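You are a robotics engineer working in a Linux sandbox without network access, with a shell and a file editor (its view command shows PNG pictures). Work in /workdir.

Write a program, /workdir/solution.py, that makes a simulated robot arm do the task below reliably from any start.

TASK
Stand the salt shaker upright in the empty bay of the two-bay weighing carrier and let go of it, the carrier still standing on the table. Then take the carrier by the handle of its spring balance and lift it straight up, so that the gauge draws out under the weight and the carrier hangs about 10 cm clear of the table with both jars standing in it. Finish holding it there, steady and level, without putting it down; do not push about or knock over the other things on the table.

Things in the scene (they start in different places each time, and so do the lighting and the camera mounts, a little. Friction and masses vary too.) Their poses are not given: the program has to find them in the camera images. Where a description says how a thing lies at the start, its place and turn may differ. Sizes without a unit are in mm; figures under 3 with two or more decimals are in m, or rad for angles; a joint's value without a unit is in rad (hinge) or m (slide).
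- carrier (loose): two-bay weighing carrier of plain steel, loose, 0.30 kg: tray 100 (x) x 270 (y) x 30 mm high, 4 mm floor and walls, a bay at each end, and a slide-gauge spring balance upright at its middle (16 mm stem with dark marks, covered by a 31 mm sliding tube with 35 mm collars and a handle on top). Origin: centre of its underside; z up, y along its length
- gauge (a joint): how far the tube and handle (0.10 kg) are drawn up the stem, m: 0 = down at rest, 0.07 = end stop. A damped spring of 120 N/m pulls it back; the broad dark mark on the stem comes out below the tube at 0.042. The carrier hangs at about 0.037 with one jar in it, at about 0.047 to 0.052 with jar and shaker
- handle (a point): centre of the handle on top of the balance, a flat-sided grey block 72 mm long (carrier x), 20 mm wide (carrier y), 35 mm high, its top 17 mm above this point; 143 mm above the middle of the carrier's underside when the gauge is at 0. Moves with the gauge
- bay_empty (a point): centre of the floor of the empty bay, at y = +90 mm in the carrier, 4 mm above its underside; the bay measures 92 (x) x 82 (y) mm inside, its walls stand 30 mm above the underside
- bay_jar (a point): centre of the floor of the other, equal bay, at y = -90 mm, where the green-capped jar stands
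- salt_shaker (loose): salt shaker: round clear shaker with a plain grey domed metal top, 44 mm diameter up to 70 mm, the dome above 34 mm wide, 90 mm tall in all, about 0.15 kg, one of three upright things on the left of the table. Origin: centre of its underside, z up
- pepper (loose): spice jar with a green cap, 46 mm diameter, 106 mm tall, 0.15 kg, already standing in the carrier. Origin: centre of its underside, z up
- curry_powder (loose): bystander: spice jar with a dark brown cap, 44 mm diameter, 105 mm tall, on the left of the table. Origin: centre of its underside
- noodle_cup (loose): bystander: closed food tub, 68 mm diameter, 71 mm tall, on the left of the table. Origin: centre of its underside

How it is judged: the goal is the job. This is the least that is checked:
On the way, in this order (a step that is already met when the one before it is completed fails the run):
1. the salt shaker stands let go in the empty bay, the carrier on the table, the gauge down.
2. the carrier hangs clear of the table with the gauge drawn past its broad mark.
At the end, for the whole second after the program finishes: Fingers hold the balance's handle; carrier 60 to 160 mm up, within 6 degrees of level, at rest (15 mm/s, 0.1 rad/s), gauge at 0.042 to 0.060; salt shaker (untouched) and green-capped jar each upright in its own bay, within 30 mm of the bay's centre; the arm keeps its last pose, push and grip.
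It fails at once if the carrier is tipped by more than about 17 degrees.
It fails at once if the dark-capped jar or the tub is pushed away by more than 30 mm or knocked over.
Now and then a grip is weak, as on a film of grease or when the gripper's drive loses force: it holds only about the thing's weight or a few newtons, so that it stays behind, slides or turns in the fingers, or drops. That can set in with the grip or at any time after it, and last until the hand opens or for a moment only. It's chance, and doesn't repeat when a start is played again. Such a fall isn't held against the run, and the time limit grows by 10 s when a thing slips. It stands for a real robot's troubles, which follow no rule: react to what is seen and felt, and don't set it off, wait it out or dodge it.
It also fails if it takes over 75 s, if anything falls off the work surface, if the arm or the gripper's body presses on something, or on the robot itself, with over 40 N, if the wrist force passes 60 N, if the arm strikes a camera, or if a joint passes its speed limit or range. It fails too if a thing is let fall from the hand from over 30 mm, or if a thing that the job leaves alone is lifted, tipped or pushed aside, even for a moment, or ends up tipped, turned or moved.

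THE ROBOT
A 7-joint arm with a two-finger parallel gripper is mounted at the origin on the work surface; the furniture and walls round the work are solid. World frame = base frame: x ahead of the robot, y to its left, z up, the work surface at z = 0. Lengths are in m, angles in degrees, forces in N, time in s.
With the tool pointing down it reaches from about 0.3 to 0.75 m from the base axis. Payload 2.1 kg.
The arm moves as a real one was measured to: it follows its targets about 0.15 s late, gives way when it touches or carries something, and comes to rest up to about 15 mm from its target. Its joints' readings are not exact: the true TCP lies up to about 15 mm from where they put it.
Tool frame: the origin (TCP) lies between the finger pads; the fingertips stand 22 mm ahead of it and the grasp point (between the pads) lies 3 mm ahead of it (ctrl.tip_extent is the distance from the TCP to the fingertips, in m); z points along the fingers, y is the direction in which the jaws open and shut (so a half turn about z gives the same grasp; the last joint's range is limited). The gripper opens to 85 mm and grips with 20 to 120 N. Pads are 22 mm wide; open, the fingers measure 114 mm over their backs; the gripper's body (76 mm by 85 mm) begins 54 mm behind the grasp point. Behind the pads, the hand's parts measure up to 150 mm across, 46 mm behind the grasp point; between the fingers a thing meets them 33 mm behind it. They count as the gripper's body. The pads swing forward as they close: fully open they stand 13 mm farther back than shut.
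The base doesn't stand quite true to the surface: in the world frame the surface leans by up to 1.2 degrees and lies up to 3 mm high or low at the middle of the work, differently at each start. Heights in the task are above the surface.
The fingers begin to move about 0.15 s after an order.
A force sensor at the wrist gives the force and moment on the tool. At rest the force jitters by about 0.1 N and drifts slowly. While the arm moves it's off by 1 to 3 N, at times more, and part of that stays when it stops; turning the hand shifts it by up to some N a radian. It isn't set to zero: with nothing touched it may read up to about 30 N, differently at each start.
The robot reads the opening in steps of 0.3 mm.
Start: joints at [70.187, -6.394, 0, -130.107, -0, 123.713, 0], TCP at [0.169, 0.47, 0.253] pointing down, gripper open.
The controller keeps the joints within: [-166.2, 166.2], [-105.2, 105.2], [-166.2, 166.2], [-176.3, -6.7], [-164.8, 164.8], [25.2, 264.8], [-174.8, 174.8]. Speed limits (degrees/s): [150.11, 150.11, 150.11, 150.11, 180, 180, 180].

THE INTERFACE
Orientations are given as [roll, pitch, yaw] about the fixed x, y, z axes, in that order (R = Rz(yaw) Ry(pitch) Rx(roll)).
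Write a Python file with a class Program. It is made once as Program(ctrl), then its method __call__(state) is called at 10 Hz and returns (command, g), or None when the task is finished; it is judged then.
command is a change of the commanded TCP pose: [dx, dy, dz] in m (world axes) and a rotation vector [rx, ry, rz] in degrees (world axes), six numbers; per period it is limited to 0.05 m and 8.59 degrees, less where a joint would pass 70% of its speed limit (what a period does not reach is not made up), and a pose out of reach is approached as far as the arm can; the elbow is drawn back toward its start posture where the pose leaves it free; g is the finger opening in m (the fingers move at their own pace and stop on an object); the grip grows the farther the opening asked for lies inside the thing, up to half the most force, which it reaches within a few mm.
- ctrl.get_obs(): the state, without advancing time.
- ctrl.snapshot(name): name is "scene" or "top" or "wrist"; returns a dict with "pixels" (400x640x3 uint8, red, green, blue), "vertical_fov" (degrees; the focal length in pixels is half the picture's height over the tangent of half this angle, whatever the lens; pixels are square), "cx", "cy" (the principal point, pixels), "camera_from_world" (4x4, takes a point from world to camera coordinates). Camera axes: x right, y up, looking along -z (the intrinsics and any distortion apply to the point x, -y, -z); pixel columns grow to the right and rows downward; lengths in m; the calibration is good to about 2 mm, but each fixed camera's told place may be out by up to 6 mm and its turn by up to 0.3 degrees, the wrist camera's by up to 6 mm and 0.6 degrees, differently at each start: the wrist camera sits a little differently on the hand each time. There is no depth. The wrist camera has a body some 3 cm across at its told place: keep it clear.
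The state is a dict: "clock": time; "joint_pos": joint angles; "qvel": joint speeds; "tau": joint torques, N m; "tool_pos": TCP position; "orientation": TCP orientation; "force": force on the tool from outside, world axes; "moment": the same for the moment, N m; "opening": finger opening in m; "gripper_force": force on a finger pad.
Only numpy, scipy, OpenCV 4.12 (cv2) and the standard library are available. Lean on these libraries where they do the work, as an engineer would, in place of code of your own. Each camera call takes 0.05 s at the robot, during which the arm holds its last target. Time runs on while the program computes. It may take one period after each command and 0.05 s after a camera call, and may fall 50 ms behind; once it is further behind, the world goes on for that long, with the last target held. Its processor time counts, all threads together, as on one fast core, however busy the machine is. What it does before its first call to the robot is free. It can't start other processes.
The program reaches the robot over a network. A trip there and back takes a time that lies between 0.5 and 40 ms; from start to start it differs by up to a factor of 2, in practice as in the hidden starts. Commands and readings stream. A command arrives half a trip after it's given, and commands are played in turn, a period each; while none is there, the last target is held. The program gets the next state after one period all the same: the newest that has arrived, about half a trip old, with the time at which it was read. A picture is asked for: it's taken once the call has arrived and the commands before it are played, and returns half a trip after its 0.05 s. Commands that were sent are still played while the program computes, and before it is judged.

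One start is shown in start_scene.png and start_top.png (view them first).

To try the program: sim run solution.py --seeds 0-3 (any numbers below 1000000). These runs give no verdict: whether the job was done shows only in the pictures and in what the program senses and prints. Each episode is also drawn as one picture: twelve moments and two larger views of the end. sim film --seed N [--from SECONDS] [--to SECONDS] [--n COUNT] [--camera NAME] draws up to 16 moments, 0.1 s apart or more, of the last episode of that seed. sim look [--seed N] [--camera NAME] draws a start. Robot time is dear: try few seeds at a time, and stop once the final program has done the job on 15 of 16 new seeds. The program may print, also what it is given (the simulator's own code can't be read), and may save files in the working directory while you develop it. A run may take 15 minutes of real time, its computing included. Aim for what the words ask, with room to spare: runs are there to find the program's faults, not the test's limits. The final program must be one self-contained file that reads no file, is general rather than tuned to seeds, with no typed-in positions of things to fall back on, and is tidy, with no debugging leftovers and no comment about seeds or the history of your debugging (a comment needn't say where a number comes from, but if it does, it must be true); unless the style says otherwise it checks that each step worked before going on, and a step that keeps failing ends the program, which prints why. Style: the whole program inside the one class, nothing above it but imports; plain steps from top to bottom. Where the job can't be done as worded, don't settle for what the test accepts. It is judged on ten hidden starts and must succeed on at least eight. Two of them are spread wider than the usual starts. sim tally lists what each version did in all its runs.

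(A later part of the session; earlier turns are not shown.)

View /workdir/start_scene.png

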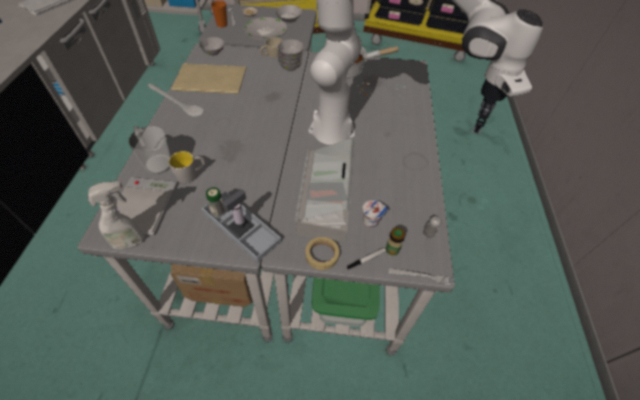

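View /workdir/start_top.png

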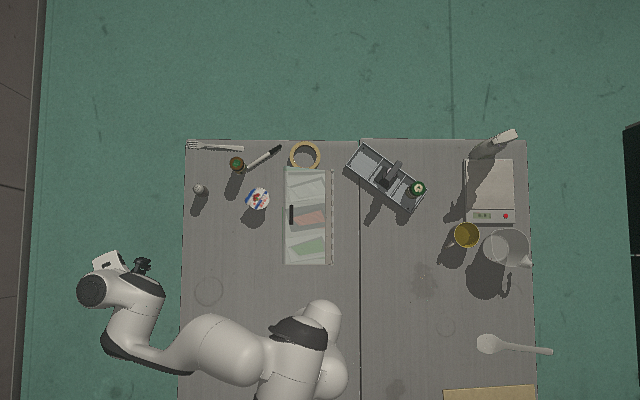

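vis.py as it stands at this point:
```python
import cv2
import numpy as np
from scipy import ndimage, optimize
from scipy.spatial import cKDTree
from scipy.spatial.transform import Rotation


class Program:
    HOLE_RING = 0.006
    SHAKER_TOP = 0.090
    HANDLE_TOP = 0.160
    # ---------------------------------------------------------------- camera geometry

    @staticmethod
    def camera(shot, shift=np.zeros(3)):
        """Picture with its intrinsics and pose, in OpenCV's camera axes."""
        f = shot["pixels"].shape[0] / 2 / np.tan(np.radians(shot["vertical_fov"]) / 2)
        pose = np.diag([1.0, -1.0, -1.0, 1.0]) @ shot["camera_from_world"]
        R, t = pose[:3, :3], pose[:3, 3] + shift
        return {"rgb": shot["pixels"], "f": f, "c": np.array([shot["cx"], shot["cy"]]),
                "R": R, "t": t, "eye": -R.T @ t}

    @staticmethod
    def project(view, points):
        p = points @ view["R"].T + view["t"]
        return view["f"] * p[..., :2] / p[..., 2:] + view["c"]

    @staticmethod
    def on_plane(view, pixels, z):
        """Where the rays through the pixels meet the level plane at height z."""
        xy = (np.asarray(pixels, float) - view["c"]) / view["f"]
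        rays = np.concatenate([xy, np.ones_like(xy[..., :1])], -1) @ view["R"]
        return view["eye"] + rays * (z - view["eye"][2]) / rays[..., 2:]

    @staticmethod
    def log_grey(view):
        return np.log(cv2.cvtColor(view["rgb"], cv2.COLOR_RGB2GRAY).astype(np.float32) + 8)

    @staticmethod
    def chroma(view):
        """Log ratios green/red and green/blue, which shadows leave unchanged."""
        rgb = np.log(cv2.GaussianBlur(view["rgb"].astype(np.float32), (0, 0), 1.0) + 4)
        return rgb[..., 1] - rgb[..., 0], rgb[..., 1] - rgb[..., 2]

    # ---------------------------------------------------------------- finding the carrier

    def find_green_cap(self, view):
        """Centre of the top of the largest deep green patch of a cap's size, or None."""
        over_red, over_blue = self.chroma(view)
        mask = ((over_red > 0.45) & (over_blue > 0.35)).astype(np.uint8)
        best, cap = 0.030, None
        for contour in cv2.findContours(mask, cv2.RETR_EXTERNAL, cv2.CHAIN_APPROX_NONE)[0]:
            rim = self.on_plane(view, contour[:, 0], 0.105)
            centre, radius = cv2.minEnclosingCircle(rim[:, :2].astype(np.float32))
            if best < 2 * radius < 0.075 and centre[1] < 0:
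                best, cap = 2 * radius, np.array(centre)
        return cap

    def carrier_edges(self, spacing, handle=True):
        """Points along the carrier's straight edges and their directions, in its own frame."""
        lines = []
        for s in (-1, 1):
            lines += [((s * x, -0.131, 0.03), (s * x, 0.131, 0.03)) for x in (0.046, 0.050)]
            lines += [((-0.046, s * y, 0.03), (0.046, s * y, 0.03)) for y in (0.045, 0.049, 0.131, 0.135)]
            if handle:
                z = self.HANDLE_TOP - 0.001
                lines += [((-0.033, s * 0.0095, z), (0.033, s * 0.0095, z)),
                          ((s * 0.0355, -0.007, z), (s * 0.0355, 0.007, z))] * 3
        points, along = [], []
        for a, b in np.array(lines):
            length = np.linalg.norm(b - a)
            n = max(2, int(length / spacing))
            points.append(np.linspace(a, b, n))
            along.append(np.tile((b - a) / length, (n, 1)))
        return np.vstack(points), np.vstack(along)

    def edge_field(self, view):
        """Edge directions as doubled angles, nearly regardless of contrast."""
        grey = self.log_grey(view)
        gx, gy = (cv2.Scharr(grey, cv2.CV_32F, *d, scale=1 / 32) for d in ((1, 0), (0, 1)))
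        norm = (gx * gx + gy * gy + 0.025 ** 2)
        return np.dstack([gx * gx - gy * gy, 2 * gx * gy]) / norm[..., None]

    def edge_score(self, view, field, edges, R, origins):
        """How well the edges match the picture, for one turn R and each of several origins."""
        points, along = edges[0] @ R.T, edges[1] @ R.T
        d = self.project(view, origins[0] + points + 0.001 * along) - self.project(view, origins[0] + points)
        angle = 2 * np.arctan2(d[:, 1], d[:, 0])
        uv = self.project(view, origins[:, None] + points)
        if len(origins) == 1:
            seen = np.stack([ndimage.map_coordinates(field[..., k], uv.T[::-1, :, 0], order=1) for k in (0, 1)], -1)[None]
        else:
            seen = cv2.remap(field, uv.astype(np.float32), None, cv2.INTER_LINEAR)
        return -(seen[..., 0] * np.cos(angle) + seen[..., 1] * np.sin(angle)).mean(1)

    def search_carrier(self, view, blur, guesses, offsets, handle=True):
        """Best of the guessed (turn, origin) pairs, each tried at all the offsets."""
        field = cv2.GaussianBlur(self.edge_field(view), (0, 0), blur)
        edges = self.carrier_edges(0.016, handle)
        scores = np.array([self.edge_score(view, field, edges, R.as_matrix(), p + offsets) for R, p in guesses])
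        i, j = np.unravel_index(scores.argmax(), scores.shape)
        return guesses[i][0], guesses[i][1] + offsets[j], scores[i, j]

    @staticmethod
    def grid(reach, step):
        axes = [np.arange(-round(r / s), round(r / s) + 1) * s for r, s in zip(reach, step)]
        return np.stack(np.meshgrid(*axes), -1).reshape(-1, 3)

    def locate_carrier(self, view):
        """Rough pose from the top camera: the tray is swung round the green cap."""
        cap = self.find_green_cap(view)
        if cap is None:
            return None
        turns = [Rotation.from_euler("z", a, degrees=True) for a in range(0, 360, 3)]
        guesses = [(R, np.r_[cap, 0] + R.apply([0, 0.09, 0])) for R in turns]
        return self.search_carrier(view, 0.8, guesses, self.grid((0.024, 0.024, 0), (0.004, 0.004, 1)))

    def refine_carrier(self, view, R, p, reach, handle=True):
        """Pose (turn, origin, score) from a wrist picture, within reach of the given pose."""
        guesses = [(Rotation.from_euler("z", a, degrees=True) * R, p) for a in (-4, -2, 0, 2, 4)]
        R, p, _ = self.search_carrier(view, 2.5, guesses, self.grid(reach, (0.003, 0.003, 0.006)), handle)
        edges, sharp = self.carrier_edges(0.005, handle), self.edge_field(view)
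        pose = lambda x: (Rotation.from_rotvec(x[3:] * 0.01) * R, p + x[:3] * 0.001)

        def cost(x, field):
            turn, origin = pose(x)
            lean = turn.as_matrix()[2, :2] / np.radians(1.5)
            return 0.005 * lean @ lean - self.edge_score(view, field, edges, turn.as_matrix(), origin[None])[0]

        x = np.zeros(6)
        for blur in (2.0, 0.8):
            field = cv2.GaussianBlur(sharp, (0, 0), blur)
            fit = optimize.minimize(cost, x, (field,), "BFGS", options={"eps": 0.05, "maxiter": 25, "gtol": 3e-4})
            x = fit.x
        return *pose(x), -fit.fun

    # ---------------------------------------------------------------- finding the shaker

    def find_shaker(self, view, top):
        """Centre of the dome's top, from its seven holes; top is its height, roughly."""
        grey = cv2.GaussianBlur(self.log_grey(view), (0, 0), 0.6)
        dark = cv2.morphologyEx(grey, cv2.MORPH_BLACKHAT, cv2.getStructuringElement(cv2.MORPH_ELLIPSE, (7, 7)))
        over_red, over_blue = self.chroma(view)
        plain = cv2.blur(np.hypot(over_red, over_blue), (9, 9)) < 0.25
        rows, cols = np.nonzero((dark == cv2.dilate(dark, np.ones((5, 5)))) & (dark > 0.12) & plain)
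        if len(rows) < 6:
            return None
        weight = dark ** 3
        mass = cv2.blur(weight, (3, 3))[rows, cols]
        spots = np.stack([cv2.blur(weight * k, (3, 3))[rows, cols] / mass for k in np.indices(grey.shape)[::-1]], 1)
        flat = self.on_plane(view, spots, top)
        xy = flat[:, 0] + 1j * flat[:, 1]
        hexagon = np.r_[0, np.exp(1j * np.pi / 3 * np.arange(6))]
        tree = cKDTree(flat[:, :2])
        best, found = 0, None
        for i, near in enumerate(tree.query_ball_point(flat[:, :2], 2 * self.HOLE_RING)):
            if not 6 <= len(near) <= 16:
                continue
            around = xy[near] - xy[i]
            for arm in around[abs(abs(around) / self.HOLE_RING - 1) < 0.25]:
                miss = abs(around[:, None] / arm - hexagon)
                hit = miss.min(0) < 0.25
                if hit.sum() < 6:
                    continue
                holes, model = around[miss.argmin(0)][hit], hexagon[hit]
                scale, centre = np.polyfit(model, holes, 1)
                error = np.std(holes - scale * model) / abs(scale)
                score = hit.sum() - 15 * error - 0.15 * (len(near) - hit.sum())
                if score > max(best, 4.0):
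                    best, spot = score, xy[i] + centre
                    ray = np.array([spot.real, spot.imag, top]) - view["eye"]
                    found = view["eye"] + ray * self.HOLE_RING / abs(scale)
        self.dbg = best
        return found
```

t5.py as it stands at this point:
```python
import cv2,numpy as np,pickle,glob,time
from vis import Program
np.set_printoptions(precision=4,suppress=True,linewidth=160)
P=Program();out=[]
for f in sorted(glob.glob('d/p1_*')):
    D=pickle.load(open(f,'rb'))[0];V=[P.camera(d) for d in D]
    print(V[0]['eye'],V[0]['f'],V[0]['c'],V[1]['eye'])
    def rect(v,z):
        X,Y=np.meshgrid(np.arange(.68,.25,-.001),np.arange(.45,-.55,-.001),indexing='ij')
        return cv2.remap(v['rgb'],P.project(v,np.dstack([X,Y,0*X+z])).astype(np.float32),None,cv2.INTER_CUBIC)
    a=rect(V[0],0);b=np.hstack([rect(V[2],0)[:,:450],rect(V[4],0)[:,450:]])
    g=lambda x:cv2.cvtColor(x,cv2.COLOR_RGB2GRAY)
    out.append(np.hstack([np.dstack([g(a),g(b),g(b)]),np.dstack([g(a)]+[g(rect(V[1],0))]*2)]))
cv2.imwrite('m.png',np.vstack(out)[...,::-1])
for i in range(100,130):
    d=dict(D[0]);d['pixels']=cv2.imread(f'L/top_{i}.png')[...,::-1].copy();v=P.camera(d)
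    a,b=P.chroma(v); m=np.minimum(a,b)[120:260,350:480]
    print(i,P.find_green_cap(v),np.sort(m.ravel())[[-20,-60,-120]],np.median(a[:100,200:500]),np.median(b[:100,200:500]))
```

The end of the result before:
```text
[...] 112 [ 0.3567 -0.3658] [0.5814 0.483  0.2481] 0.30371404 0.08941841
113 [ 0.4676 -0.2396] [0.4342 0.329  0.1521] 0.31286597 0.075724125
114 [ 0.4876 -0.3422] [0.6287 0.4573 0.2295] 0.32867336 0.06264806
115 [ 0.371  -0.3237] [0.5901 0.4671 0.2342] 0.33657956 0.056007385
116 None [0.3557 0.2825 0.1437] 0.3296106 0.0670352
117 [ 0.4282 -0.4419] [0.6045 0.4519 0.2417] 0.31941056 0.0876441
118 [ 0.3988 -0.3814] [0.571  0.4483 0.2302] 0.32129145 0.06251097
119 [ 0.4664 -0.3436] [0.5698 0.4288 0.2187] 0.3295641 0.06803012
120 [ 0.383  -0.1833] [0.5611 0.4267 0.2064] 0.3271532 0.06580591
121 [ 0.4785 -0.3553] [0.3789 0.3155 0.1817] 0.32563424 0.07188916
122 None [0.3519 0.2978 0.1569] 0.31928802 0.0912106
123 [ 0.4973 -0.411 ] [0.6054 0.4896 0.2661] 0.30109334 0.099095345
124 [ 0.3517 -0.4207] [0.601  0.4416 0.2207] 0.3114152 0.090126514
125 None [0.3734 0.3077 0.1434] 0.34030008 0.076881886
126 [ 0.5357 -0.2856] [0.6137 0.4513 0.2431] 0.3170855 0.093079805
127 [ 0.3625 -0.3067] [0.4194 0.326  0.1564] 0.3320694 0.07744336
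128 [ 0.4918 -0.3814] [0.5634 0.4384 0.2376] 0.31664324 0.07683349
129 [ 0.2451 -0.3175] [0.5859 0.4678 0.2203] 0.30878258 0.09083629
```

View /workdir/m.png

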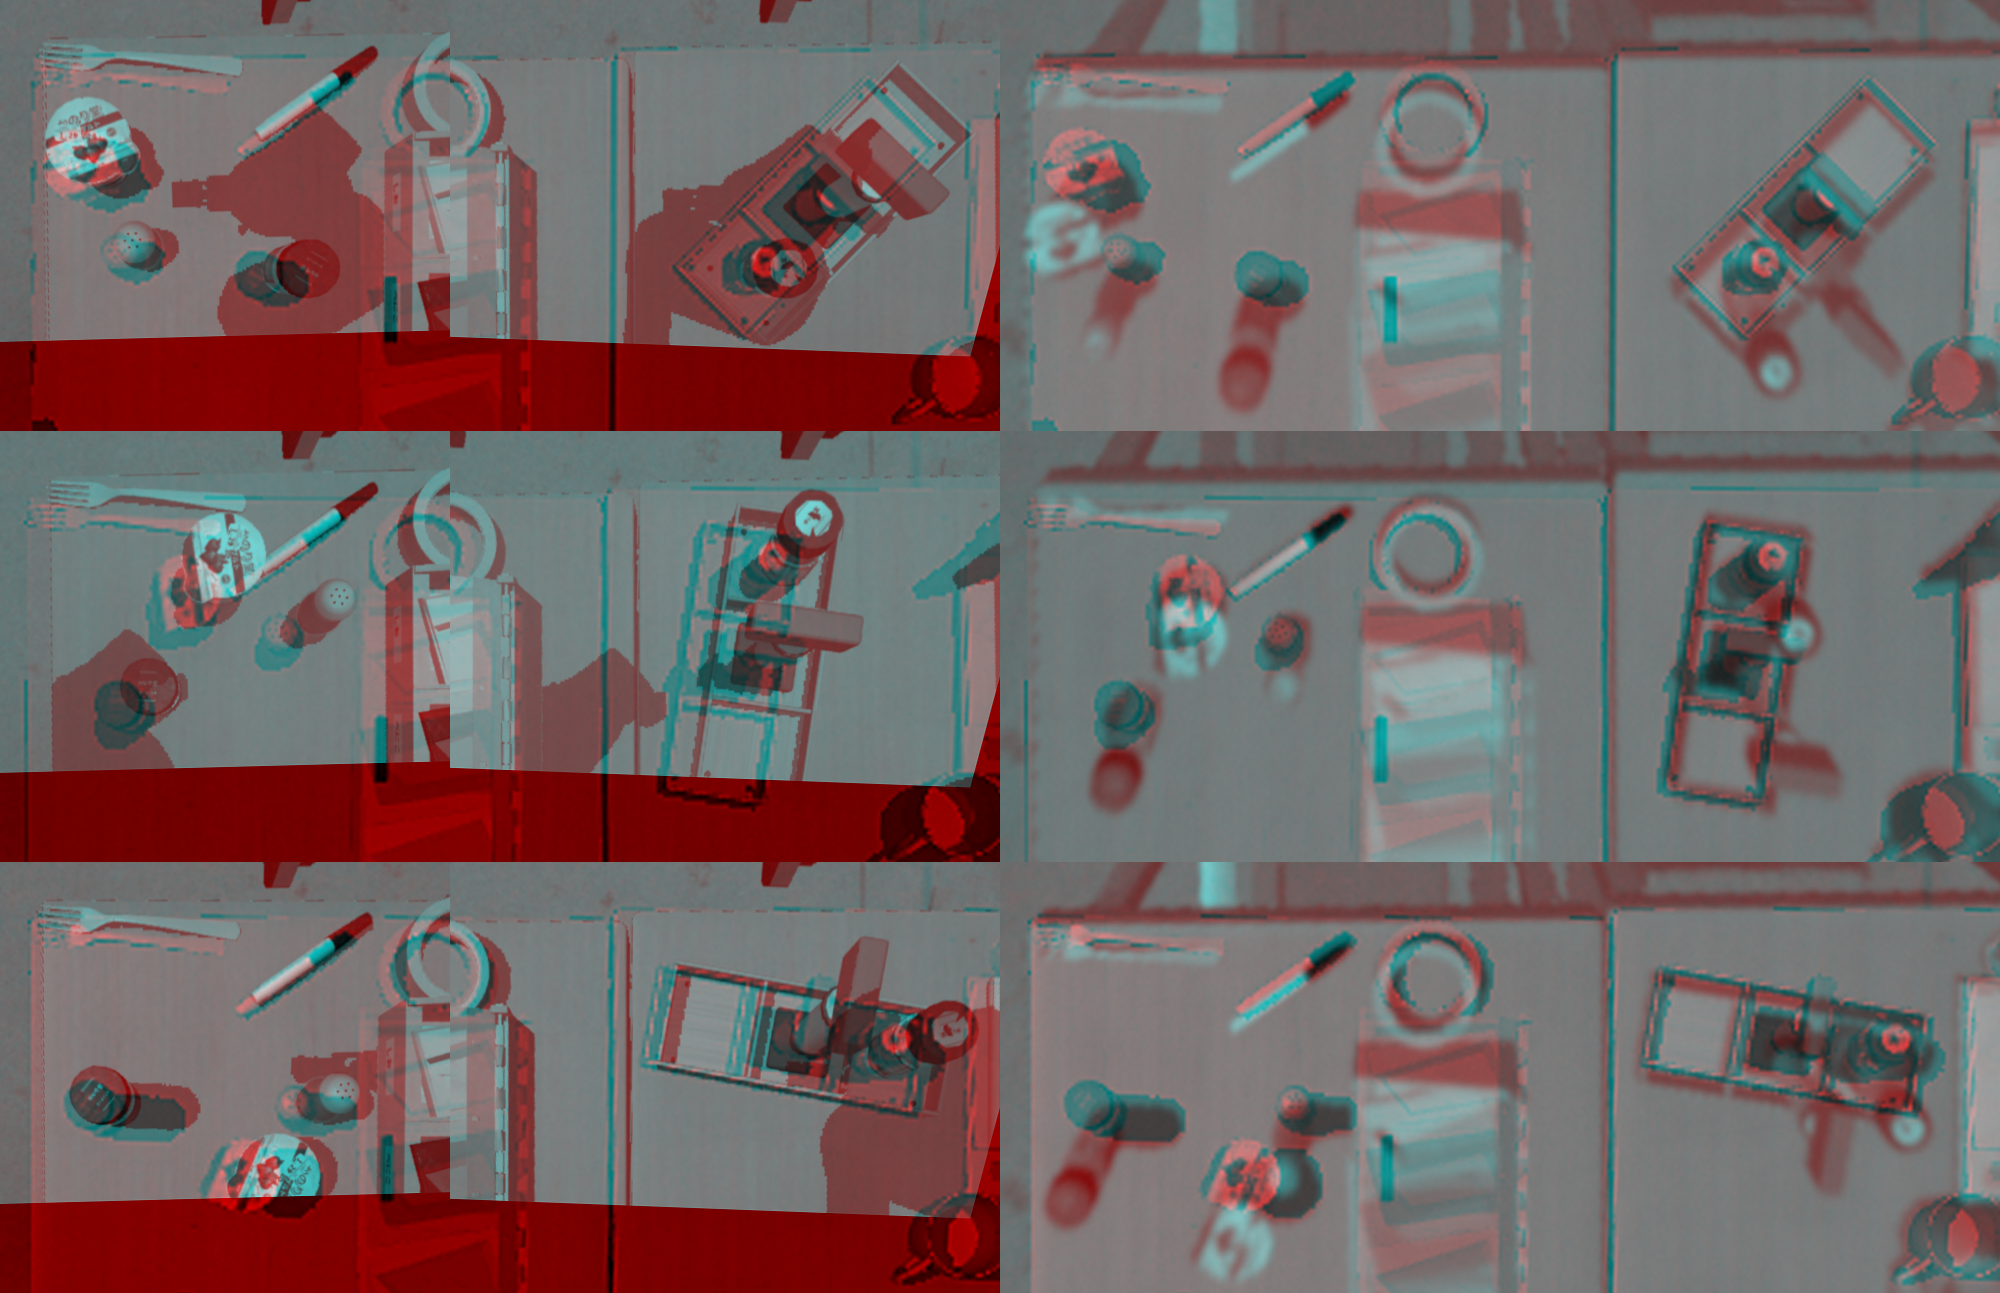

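```bash
cd /workdir; cat > main.txt <<'E'
import cv2
import numpy as np
from scipy import ndimage, optimize
from scipy.spatial import cKDTree
from scipy.spatial.transform import Rotation


class Program:
    """Stands the salt shaker in the carrier's empty bay, then lifts the carrier by its handle."""

    SHAKER_TOP = 0.090
    HOLE_RING = 0.006
    SHAKER_GRIP = 0.027
    BAY = np.array([0.0, 0.090, 0.004])
    HANDLE_TOP = 0.160
    HANDLE_GRIP = 0.151
    TRAVEL_Z = 0.31
    OPEN = 0.085

    def __init__(self, ctrl):
        self.ctrl = ctrl
        self.job = self.steps()

    def __call__(self, state):
        self.state = state
        try:
            return next(self.job, None)
        except RuntimeError as why:
            print("Stopped:", why)
            return None

    # ---------------------------------------------------------------- the job

    def steps(self):
        self.start_tracking()
        self.mount_shift = self.calibrate_wrist_camera()
        top = self.camera(self.ctrl.snapshot("top"))
        R, p, score = self.locate_carrier(top)
        print('top', p, score, self.mount_shift)
        yield from self.move([0.30, 0.35, 0.33], 50, settle=0)
        yield from self.move(p + [0.02, 0, 0.33], -10)
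        R, p, score = self.refine_carrier(self.look(), R, p, (0.045, 0.045, 0.018))
        print('wrist', p, R.as_euler('xyz', degrees=True), score)
        yield from self.move([0.47, 0.26, 0.35], 0)
        view = self.look()
        shaker = self.find_shaker(view, self.SHAKER_TOP)
        print('shaker', shaker)
        yaw = self.clearest_yaw(top, view, shaker)
        print('yaw', yaw)
        yield from self.move(np.r_[shaker[:2], 0.28], yaw, settle=0)
        for h in (0.07, 0.015):
            yield from self.move(shaker + [0, 0, h], speed=0.2)
            shaker = self.find_shaker(self.look(), shaker[2])
            print('shaker', shaker)
        yield from self.move(shaker - [0, 0, self.SHAKER_GRIP], speed=0.08)
        print('shaker', self.find_shaker(self.look(), shaker[2]))
        yield from self.fingers(0.02)
        print('shaker', self.find_shaker(self.look(), shaker[2]))
        yield from self.move(self.target + [0, 0, 0.02], speed=0.08)
        print('shaker', self.find_shaker(self.look(), shaker[2]+0.02))
        yield from self.move(np.r_[self.target[:2], self.TRAVEL_Z], settle=0)
        bay = p + R.apply(self.BAY)
        yaw = self.reachable_yaw(self.heading(R) - 90, bay)
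        yield from self.move(np.r_[bay[:2], self.TRAVEL_Z], yaw, settle=0)
        drop = self.SHAKER_TOP - self.SHAKER_GRIP
        yield from self.move(bay + [0, 0, drop + 0.06], speed=0.2)
        R, p, score = self.refine_carrier(self.look(), R, p, (0.015, 0.015, 0.012))
        print('wrist', p, R.as_euler('xyz', degrees=True), score)
        bay = p + R.apply(self.BAY)
        yield from self.move(bay + [0, 0, drop + 0.012], speed=0.1)
        free = self.state["force"][2]
        while self.state["force"][2] - free < 4 and self.target[2] > bay[2] + drop - 0.015:
            yield self.tick(self.target - [0, 0, 0.002], self.yaw, trim=False)
        print('down', self.state['tool_pos'] - bay - [0, 0, drop])
        self.look()
        yield from self.fingers(0.07)
        yield from self.move(np.r_[self.target[:2], p[2] + 0.23], speed=0.2, settle=0)
        yaw = self.reachable_yaw(self.heading(R), p, 180)
        self.opening = 0.06
        for h in (0.08, 0.035):
            yield from self.move(p + R.apply([0, 0, self.HANDLE_GRIP]) + [0, 0, h], yaw)
            view = self.look()
            R, p, score = self.refine_carrier(view, R, p, (0.015, 0.015, 0.012))
            print('wrist', p, R.as_euler('xyz', degrees=True), score, R.inv().apply(self.find_shaker(view, p[2] + 0.094) - p))
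            yaw = self.reachable_yaw(self.heading(R), p, 180)
        yield from self.move(p + R.apply([0, 0, self.HANDLE_GRIP]), yaw, speed=0.08)
        self.look()
        yield from self.fingers(0.0)
        R, p, score = self.refine_carrier(self.look(), R, p, (0.006, 0.006, 0.006))
        print('wrist', p, R.as_euler('xyz', degrees=True), score)
        yield from self.move(self.target + [0, 0, 0.15], speed=0.08)
        for _ in range(2):
            for _ in range(7):
                yield self.tick(self.target, self.yaw, trim=False)
            R2, p2, score = self.refine_carrier(self.look(), R, p + [0, 0, 0.1], (0.012, 0.012, 0.03), False)
            print('hang', p2 - p, R2.as_euler('xyz', degrees=True), score)

    # ---------------------------------------------------------------- moving

    def start_tracking(self):
        self.target, self.yaw = self.state["tool_pos"].copy(), self.state["orientation"][2]
        self.sent = self.target.copy(), self.attitude()
        self.history = [np.r_[self.target, self.yaw]] * 3
        self.trim = np.zeros(6)
        self.opening = self.OPEN

    def attitude(self):
        return Rotation.from_euler("xyz", self.state["orientation"], degrees=True)

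    @staticmethod
    def pointing_down(yaw):
        return Rotation.from_euler("xyz", [180, 0, yaw], degrees=True)

    def error(self, pose):
        """From the measured pose to the given position and yaw, in m and degrees."""
        turn = self.pointing_down(pose[3]) * self.attitude().inv()
        return np.r_[pose[:3] - self.state["tool_pos"], turn.as_rotvec(degrees=True)]

    def tick(self, target, yaw, trim=True):
        """One period's command. At low speed a trim takes up the arm's standing error."""
        if trim:
            pace = self.history[-1] - self.history[-3]
            gain = 0.3 * max(0, 1 - np.linalg.norm(pace[:3]) / 0.03 - abs(pace[3]) / 6)
            error = self.error((self.history[-2] + self.history[-3]) / 2)
            limit = np.repeat([0.02, 4.0], 3)
            self.trim = np.clip(self.trim + gain * error, -limit, limit)
        self.target, self.yaw = np.array(target, float), yaw
        self.history = self.history[1:] + [np.r_[target, yaw]]
        position = self.target + self.trim[:3]
        attitude = Rotation.from_rotvec(self.trim[3:], degrees=True) * self.pointing_down(yaw)
        command = np.r_[position - self.sent[0], (attitude * self.sent[1].inv()).as_rotvec(degrees=True)]
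        self.sent = position, attitude
        return command, self.opening

    def move(self, goal, yaw=None, speed=0.32, settle=10):
        """Smooth straight move at a mean speed, then up to settle periods for coming to rest."""
        start = np.r_[self.target, self.yaw]
        goal = np.r_[goal, self.yaw if yaw is None else yaw]
        length = np.linalg.norm(goal[:3] - start[:3])
        seconds = max(length / speed, abs(goal[3] - start[3]) / 52, 2.0 * np.sqrt(length), 0.3)
        for u in np.linspace(0, 1, int(np.ceil(10 * seconds)) + 1)[1:]:
            pose = start + (goal - start) * u * u * (3 - 2 * u)
            yield self.tick(pose[:3], pose[3])
        for k in range(settle):
            error = self.error(goal)
            still = np.abs(self.state["qvel"]).max() < 2.0
            if k > 1 and still and np.linalg.norm(error[:3]) < 0.0015 and np.linalg.norm(error[3:]) < 1.0:
                break
            yield self.tick(goal[:3], goal[3])

    def fingers(self, opening):
        """Order an opening and wait until the fingers have stopped."""
        self.opening = opening
        readings = []
        while len(readings) < 5 or (np.ptp(readings[-3:]) > 0.0005 and len(readings) < 25):
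            yield self.tick(self.target, self.yaw, trim=False)
            readings.append(self.state["opening"])

    @staticmethod
    def heading(R):
        return R.as_euler("xyz", degrees=True)[2]

    @staticmethod
    def reachable_yaw(yaw, place, period=360):
        """The yaw, or its equal a period away, that the last joint can best take at that place."""
        bearing = np.degrees(np.arctan2(place[1], place[0]))
        return bearing + np.clip((yaw - bearing + period / 2) % period - period / 2, -160, 160)

    def clearest_yaw(self, top, wrist, shaker):
        """The yaw that keeps the fingers and the wrist camera farthest from the shaker's neighbours."""
        cell, half, slack = 0.003, 90, 16
        plan = np.dstack([shaker[:2] + cell * (np.moveaxis(np.indices((2 * half + 1,) * 2), 0, -1) - half),
                          np.full((2 * half + 1,) * 2, 0.085)])

        def plan_view(view):
            uv = self.project(view, plan).astype(np.float32)
            over_red, over_blue = (cv2.remap(c, uv, None, cv2.INTER_LINEAR) for c in self.chroma(view))
            coloured = (over_red < -0.15) | (over_blue < -0.15)
            glass = ndimage.binary_opening((over_red > 0.02) & (over_red < 0.15), np.ones((9, 9)))
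            return coloured, glass

        # The top camera sees all the neighbours; matching it to the wrist camera removes their offset.
        coloured, glass = plan_view(top)
        seen = plan_view(wrist)[0][slack:-slack, slack:-slack]
        match = cv2.matchTemplate(cv2.GaussianBlur(coloured.astype(np.float32), (0, 0), 2), seen.astype(np.float32), cv2.TM_CCORR)
        centre = half + (np.array(np.unravel_index(match.argmax(), match.shape)) - slack) * (match.max() > 30)
        to_any = ndimage.distance_transform_edt(~(coloured | glass)) * cell
        to_lid = ndimage.distance_transform_edt(~glass) * cell

        bearing = np.degrees(np.arctan2(shaker[1], shaker[0]))
        yaws = bearing + np.arange(-155, 156, 5)
        parts = [(to_any, 0, y, 0.018) for y in (-0.065, -0.045, 0.045, 0.065)] + [(to_lid, -0.075, 0.018, 0.035)]
        room = np.full(len(yaws), 0.04)
        for distance, x, y, radius in parts:
            spot = (x - 1j * y) * np.exp(1j * np.radians(yaws)) / cell
            room = np.minimum(room, ndimage.map_coordinates(distance, [centre[0] + spot.real, centre[1] + spot.imag], order=1) - radius)
        best = np.argmax(room - 0.00006 * abs(yaws - self.yaw))
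        self.dbg = coloured, glass, seen, centre, room[best]
        print('room', room[best], (centre - half) * cell)
        return yaws[best]

    # ---------------------------------------------------------------- cameras

    def look(self):
        return self.camera(self.ctrl.snapshot("wrist"), self.mount_shift)

    def calibrate_wrist_camera(self):
        """The wrist camera's shift on its mount, from where the open fingertips show against the floor."""
        view = self.camera(self.ctrl.snapshot("wrist"))
        nominal, depth = np.array([[243.2, 286.0], [506.3, 286.0]]), 0.143
        rgb = cv2.GaussianBlur(view["rgb"], (0, 0), 0.7).astype(float)
        green = rgb[..., 1] - 0.5 * rgb[..., 0]
        tips = []
        for (u, v), inner in zip(nominal.astype(int), (np.max, np.min)):
            window = green[v - 40:v + 45, u - 40:u + 40]
            finger = window < 0.72 * np.median(window[:8])
            row = np.argmax(finger[:-6].sum(1) >= 8)
            if row == 0 or not finger[row + 6].any():
                return np.zeros(3)
            tips.append([u - 40 + inner(np.flatnonzero(finger[row + 6])), v - 40 + row])

        def midpoint(pair):
            z = depth * np.ptp(nominal[:, 0]) / np.ptp(pair[:, 0])
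            return z * np.r_[(pair.mean(0) - view["c"]) / view["f"], 1]

        shift = midpoint(np.array(tips)) - midpoint(nominal)
        return shift if np.linalg.norm(shift) < 0.014 else np.zeros(3)

E
python3 - <<'E'
v=open('vis.py').read()
v=v[v.index('    @staticmethod\n    def camera'):]
a=v.index('    def find_green_cap');b=v.index('    def carrier_edges')
v=v[:a]+'''    def find_green_cap(self, view):
        """Centre of the greenest cap-sized patch on the right of the table."""
        green = cv2.GaussianBlur(np.minimum(*self.chroma(view)), (0, 0), 4)
        places = self.on_plane(view, np.dstack(np.indices(green.shape)[::-1]), 0.105)
        x, y = places[..., 0], places[..., 1]
        green[(x < 0.15) | (x > 0.75) | (y > -0.08) | (y < -0.6)] = -np.inf
        return places[np.unravel_index(green.argmax(), green.shape)][:2]

'''+v[b:]
v=v.replace('''        if cap is None:
            return None
''','').replace('''        return rgb[..., 1] - rgb[..., 0], rgb[..., 1] - rgb[..., 2]
''','''        return rgb[..., 1] - rgb[..., 0], rgb[..., 1] - rgb[..., 2]
''').replace("        self.dbg = best\n","")
open('solution.py','w').write(open('main.txt').read()+v)
E
cat > wrap.txt <<'E'

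import pickle, os, time as _t
np.set_printoptions(precision=4,suppress=True,linewidth=170)
Base=Program
class Ctl:
    def __init__(s,c,o): s.c=c; s.o=o; s.tip_extent=c.tip_extent
    def get_obs(s): return s.c.get_obs()
    def snapshot(s,n):
        p=s.c.snapshot(n); q=dict(p); q['name']=n; q['st']=s.o.state; s.o.pics.append(q); return p
class Program(Base):
    def __init__(s,c):
        s.pics=[];s.log=[]; super().__init__(Ctl(c,s)); s.fn='d/r_%d_%d.pkl'%(_t.time(),os.getpid())
    def __call__(s,st):
        try: r=super().__call__(st)
        except Exception:
            import traceback; print(traceback.format_exc()); r=None
        s.log.append(dict(st,target=s.target.copy(),yaw=s.yaw,g=s.opening,trim=s.trim.copy()))
        if r is None or st['clock']>84:
            pickle.dump((s.pics,s.log),open(s.fn,'wb')); print(s.fn); return None
        return r
E
cat > t6.py <<'E'
import cv2,numpy as np,pickle,glob,time
from solution import Program
np.set_printoptions(precision=4,suppress=True,linewidth=160)
P=Program(None);P.yaw=0;out=[]
for f in sorted(glob.glob('d/p1_*')):
    D=pickle.load(open(f,'rb'))[0];V=[P.camera(d) for d in D]
    s=P.find_shaker(V[2],.09);y=P.clearest_yaw(V[0],V[2],s);print(s,y)
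    c,g,seen,ce,_=P.dbg
    im=(np.dstack([c,g,np.pad(seen,16)])*255).astype(np.uint8)
    cv2.circle(im,(int(ce[1]),int(ce[0])),7,(255,255,255))
    for x,yy in((0,.065),(0,-.065),(-.075,.018)):
        sp=(x-1j*yy)*np.exp(1j*np.radians(y))/.003;cv2.circle(im,(int(ce[1]+sp.imag),int(ce[0]+sp.real)),6,(255,255,0))
    out.append(cv2.resize(im[::-1,::-1],None,fx=3,fy=3))
cv2.imwrite('m.png',np.hstack(out)[...,::-1])
def draw(v,R,p):
    im=cv2.resize(v['rgb'],None,fx=2,fy=2,interpolation=cv2.INTER_CUBIC)
    for u in P.project(v,R.apply(P.carrier_edges(.01)[0])+p): cv2.circle(im,tuple(np.round(u*2+.5).astype(int).tolist()),1,(255,0,0),-1)
    return im
out=[];S=[]
for i in range(100,130):
    d=dict(D[0]);d['pixels']=cv2.imread(f'L/top_{i}.png')[...,::-1].copy();v=P.camera(d)
    R,p,s=P.locate_carrier(v);S.append(s);out.append(draw(v,R,p)[220:540,660:960])
print(np.array(S))
cv2.imwrite('m2.png',np.vstack([np.hstack(out[i:i+6]) for i in range(0,30,6)])[...,::-1])
E
python3 t6.py
```

View /workdir/m.png

View /workdir/m2.png

```text
room 0.04 [-0.009  0.015]
[0.43   0.3048 0.1013] 15.330245711663132
room 0.04 [-0.018  0.021]
[0.4878 0.1448 0.1014] -83.46505408539511
room 0.03885536607111474 [-0.015  0.009]
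[0.4397 0.1376 0.0943] -22.624579486139186
[0.3531 0.2919 0.3622 0.382  0.5296 0.367  0.372  0.3615 0.3369 0.3342 0.2976 0.294  0.3141 0.4566 0.3676 0.4047 0.3174 0.4388 0.2606 0.3896 0.3022 0.3581
 0.4111 0.4354 0.4502 0.3543 0.3195 0.484  0.369  0.5022]
```

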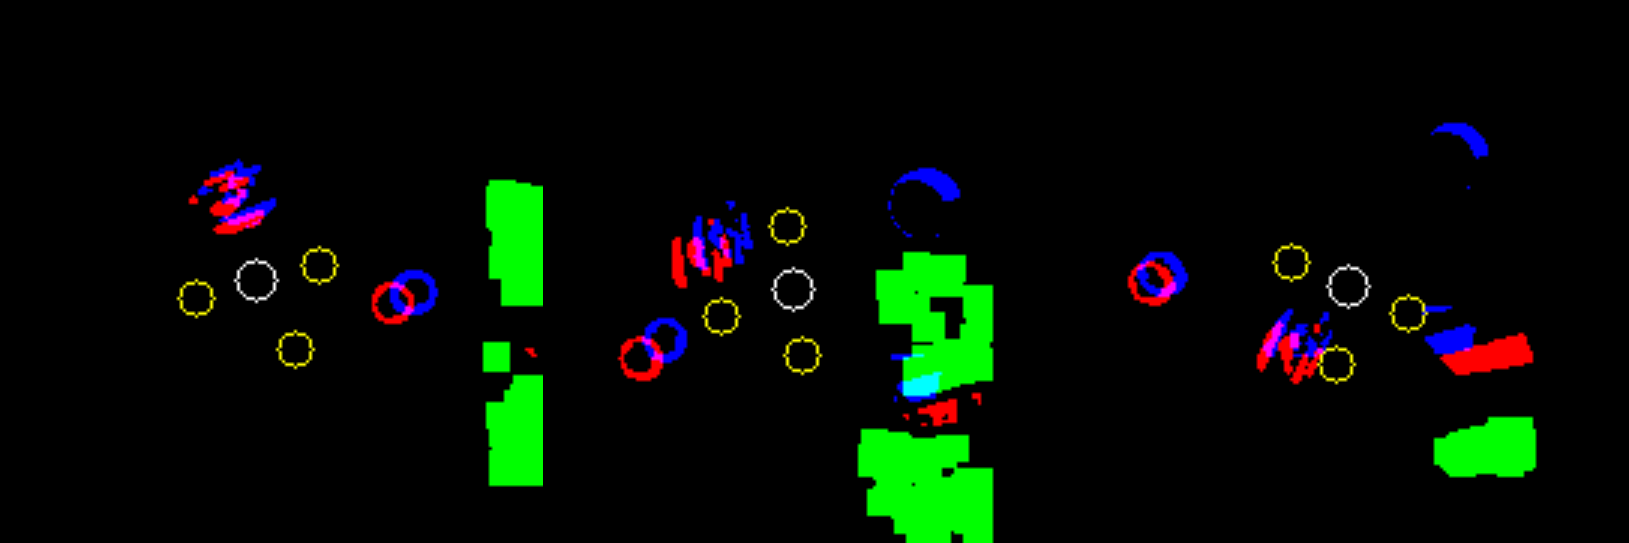

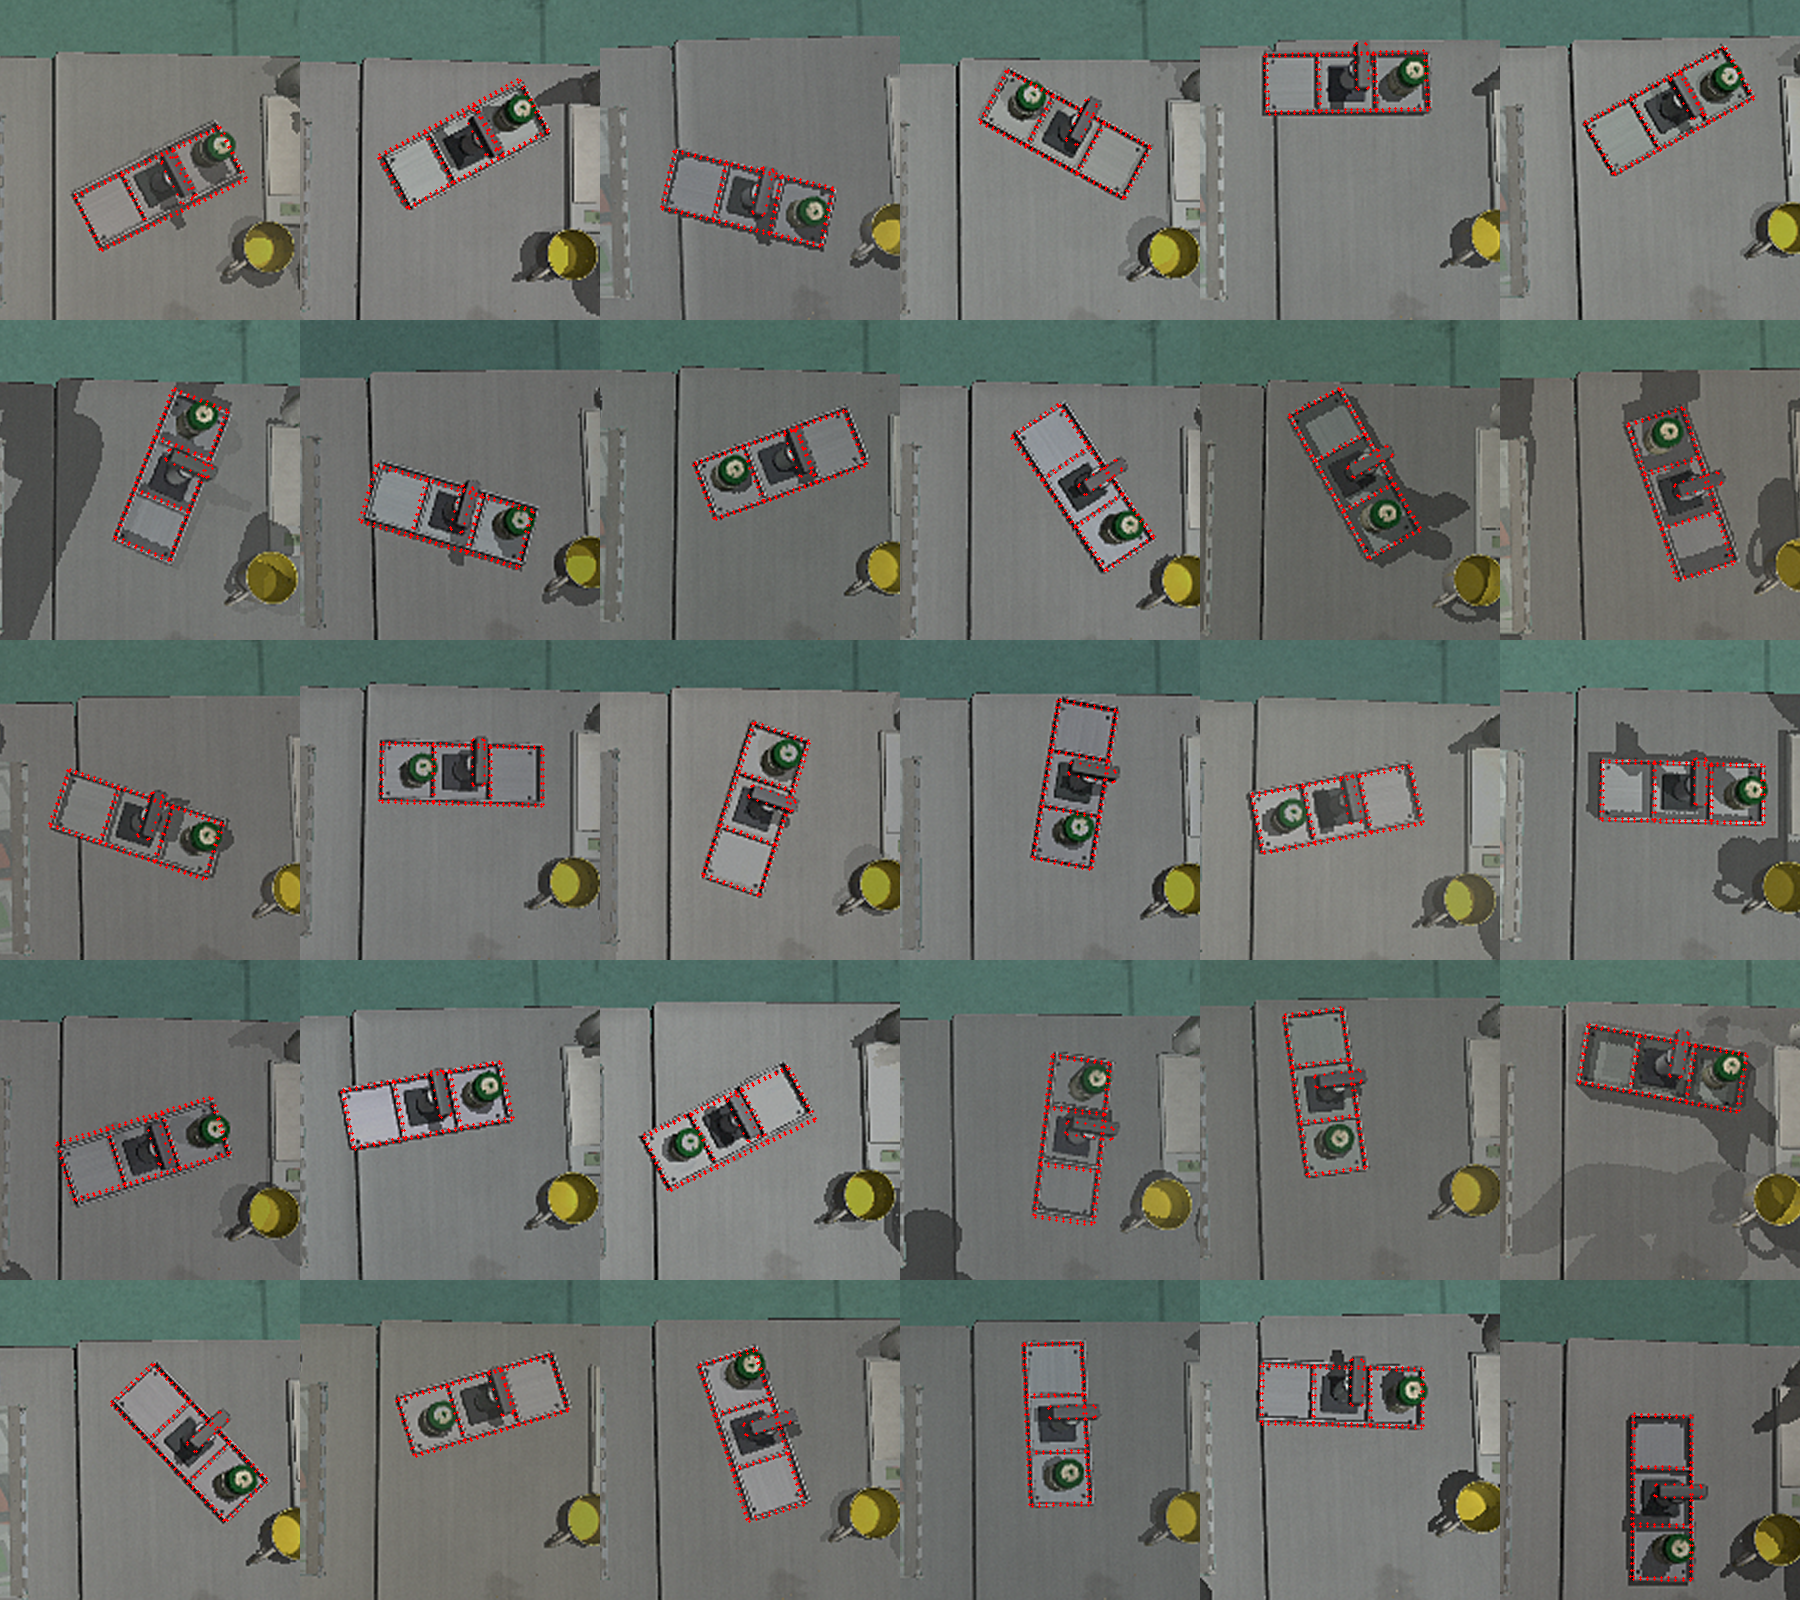

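```bash
cd /workdir; python3 - <<'E'
s=open('solution.py').read()
s=s.replace('''        return rgb[..., 1] - rgb[..., 0], rgb[..., 1] - rgb[..., 2]
''','''        ratios = rgb[..., 1:2] - rgb[..., ::2]
        sample = ratios[::4, ::4].reshape(-1, 2)
        cast = np.linalg.norm(sample, axis=1)
        ratios -= np.median(sample[cast <= max(0.2, np.percentile(cast, 10))], axis=0)
        return ratios[..., 0], ratios[..., 1]
''').replace("which shadows leave unchanged.","relative to the grey table; shadows leave them unchanged.")
s=s.replace('''            glass = ndimage.binary_opening((over_red > 0.02) & (over_red < 0.15), np.ones((9, 9)))
            return coloured, glass
''','''            glass = ndimage.binary_opening((over_red > 0.025) & (over_red < 0.15), np.ones((7, 7)))
            return coloured, ndimage.grey_closing(glass, (35, 35))
''')
s=s.replace("to_any = ndimage.distance_transform_edt(~(coloured | glass)) * cell","things = ndimage.binary_dilation(ndimage.grey_closing(coloured, (7, 7)), iterations=2)\n        to_any = ndimage.distance_transform_edt(~(things | glass)) * cell").replace("self.dbg = coloured,","self.dbg = things,")
open('solution.py','w').write(s)
E
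cat >> t6.py <<'E'
out=[]
for i in range(100,130):
    d=dict(D[0]);d['pixels']=cv2.imread(f'L/top_{i}.png')[...,::-1].copy();v=P.camera(d)
    P.clearest_yaw(v,v,np.array([.42,.2,0]));c,g,*_=P.dbg
    X=np.dstack([np.array([.42,.2])+.003*(np.moveaxis(np.indices((181,181)),0,-1)-90),np.full((181,181),.085)])
    im=cv2.remap(v['rgb'],P.project(v,X).astype(np.float32),None,1)*.7+np.dstack([c,g,0*c])*70
    out.append(cv2.resize(im[::-1,::-1].astype(np.uint8),None,fx=1.5,fy=1.5))
cv2.imwrite('m2.png',np.vstack([np.hstack(out[i:i+6]) for i in range(0,30,6)])[...,::-1])
E
python3 t6.py | head -6; cat solution.py wrap.txt > dev.py; sim run dev.py --seeds 0-1
```

View /workdir/m2.png

```text
room 0.0359361025981807 [-0.009  0.015]
[0.43   0.3048 0.1013] 15.330245711663132
room 0.03977322807018009 [-0.018  0.021]
[0.4878 0.1448 0.1014] -88.46505408539511
room 0.03304198769829304 [-0.015  0.009]
[0.4397 0.1376 0.0943] -22.624579486139186
seed 0: ran (37.01 s, 0.97 s of it while the program computed)
  peaks (forces smoothed over 0.04 s; joint_speed as a share of its limit): {'wrist_N': 7.29, 'joint_speed': 0.66}
  printed:
    top [ 0.4728 -0.3505  0.    ] 0.39675199620130275 [ 0.0015  0.0034 -0.0016]
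    wrist [ 0.4607 -0.3709 -0.0175] [  -0.8004   -1.2121 -134.4197] 0.4755460583027114
    shaker [0.4275 0.3017 0.0968]
    room 0.035849438806541484 [-0.006  0.018]
    yaw 15.214897171501129
    shaker [0.4235 0.3109 0.0986]
    shaker [0.4222 0.313  0.0987]
    shaker None
    shaker None
    shaker None
    wrist [ 0.4633 -0.359  -0.0059] [  -0.1231   -0.1922 -134.2517] 0.11416265564169734
    down [ 0.0022 -0.0017  0.0069]
    wrist [ 0.4648 -0.3646  0.0009] [   0.7817   -0.7634 -134.0347] 0.4944834929829963 [-0.0024  0.0925  0.0937]
    wrist [ 0.4649 -0.3632  0.0014] [   0.6593   -1.023  -133.9346] 0.4859654799729822 [-0.0017  0.0922  0.0943]
    wrist [ 0.466  -0.3614 -0.0007] [   1.1227   -0.3069 -133.788 ] 0.3787526777016542
    hang [-0.0032 -0.0001  0.1032] [   0.3012   -0.9591 -133.3601] 0.4390899771738713
    hang [-0.0028 -0.      0.1026] [   0.285    -0.5649 -133.3612] 0.433427234173117
    d/r_1799213940_2045.pkl
seed 1: stopped at 23.81 s: the arm or the gripper's body pressed on something with over 40 N (gripper body/arm wrist3 on salt_shaker_c1) (23.81 s, 0.61 s of it while the program computed)
  peaks (forces smoothed over 0.04 s; joint_speed as a share of its limit): {'wrist_N': 58.07, 'joint_speed': 0.65}
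  printed:
    top [ 0.4441 -0.2735  0.    ] 0.4605360060049582 [-0.0044  0.0025 -0.001 ]
    wrist [ 0.4527 -0.3067 -0.0178] [ 0.5844  0.2032 81.6845] 0.5083997338373293
    shaker [0.4855 0.1471 0.0997]
    room 0.04 [-0.015  0.018]
    yaw -88.14100166872461
    shaker [0.4806 0.1512 0.0925]
    shaker [0.4799 0.1538 0.0922]
    shaker None
    shaker [0.4807 0.1558 0.0925]
    shaker [0.4788 0.1545 0.1107]
    wrist [ 0.4554 -0.2966 -0.0309] [-0.2926  0.5056 82.0749] 0.1384342994470445
    down [0.0034 0.001  0.0358]
seed 0 drawn, picture: /workdir/pics/film_6_0.png
seed 1 drawn, picture: /workdir/pics/film_6_1.png
2 run
```

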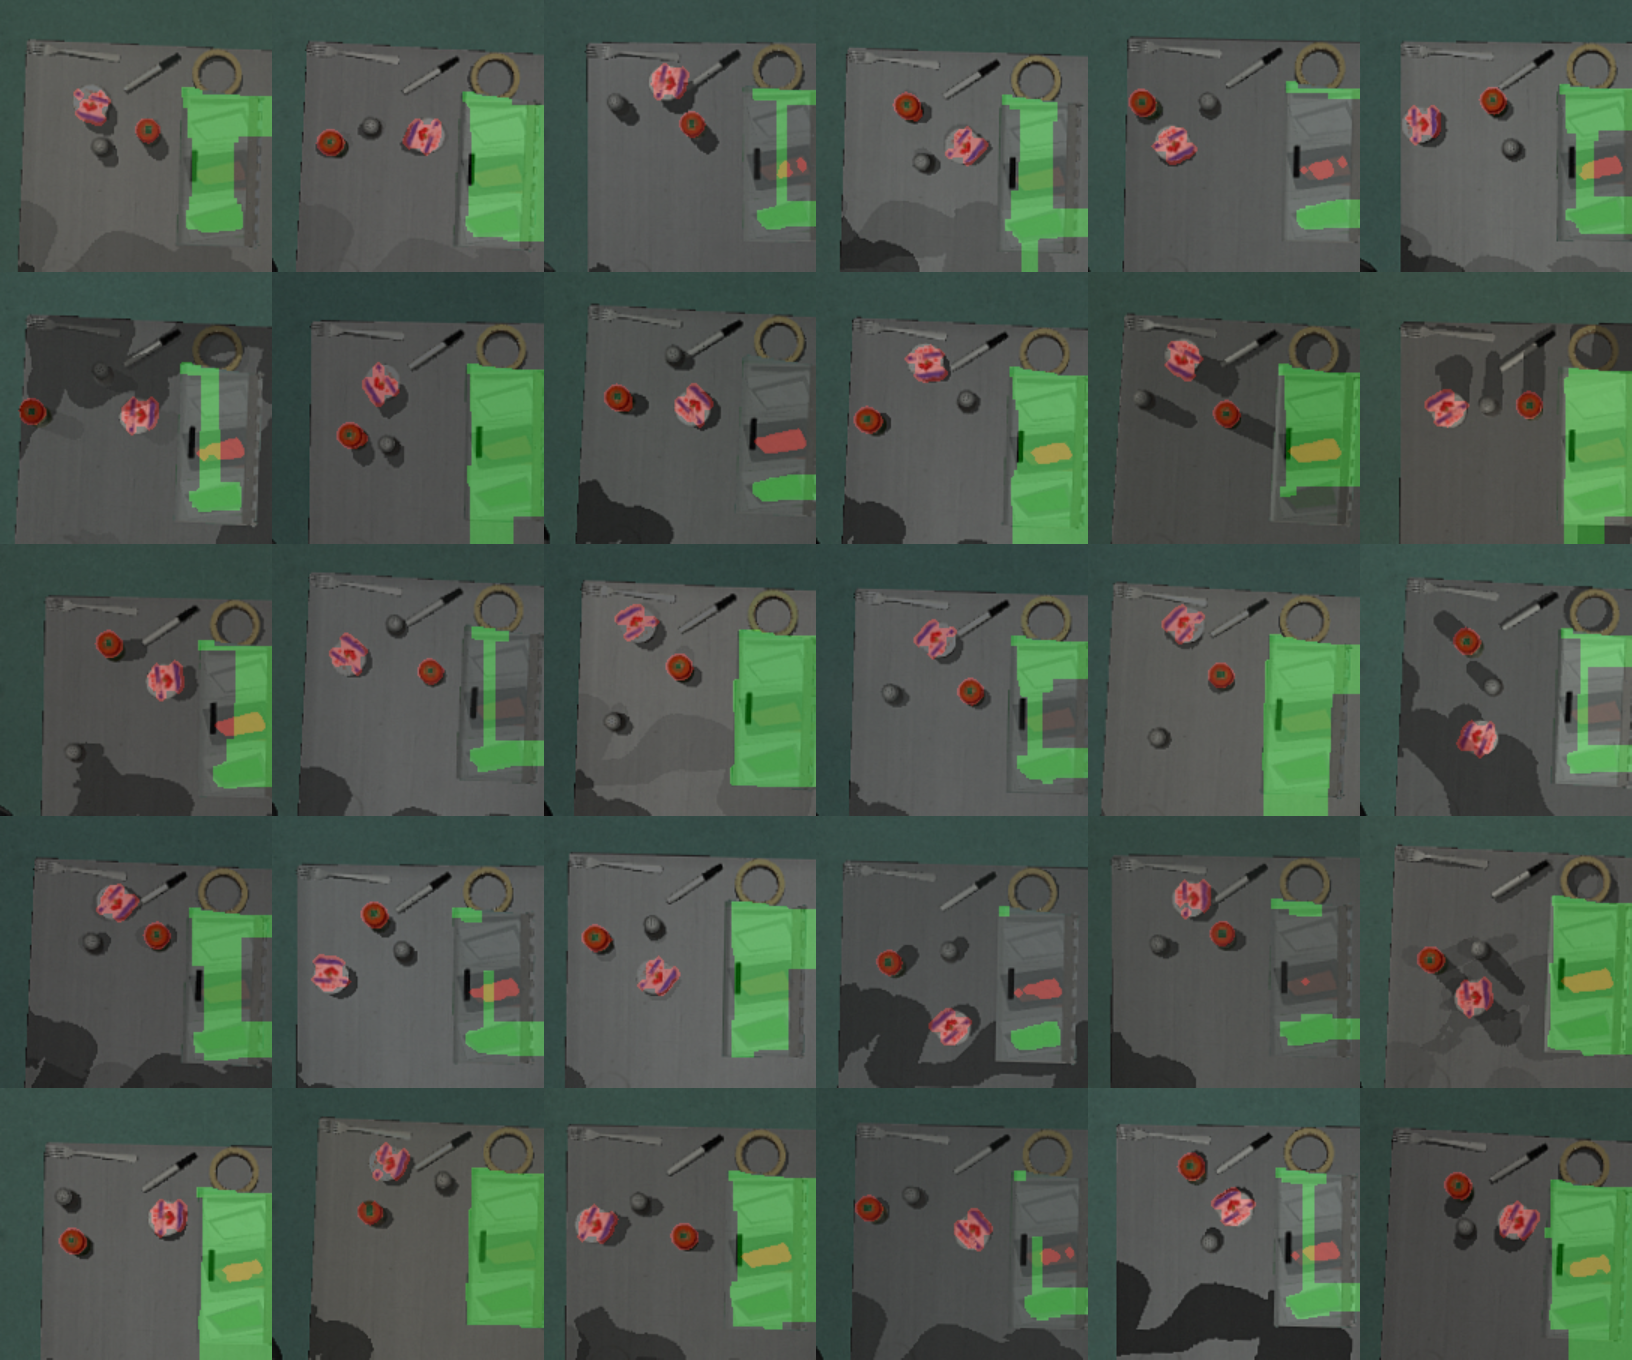

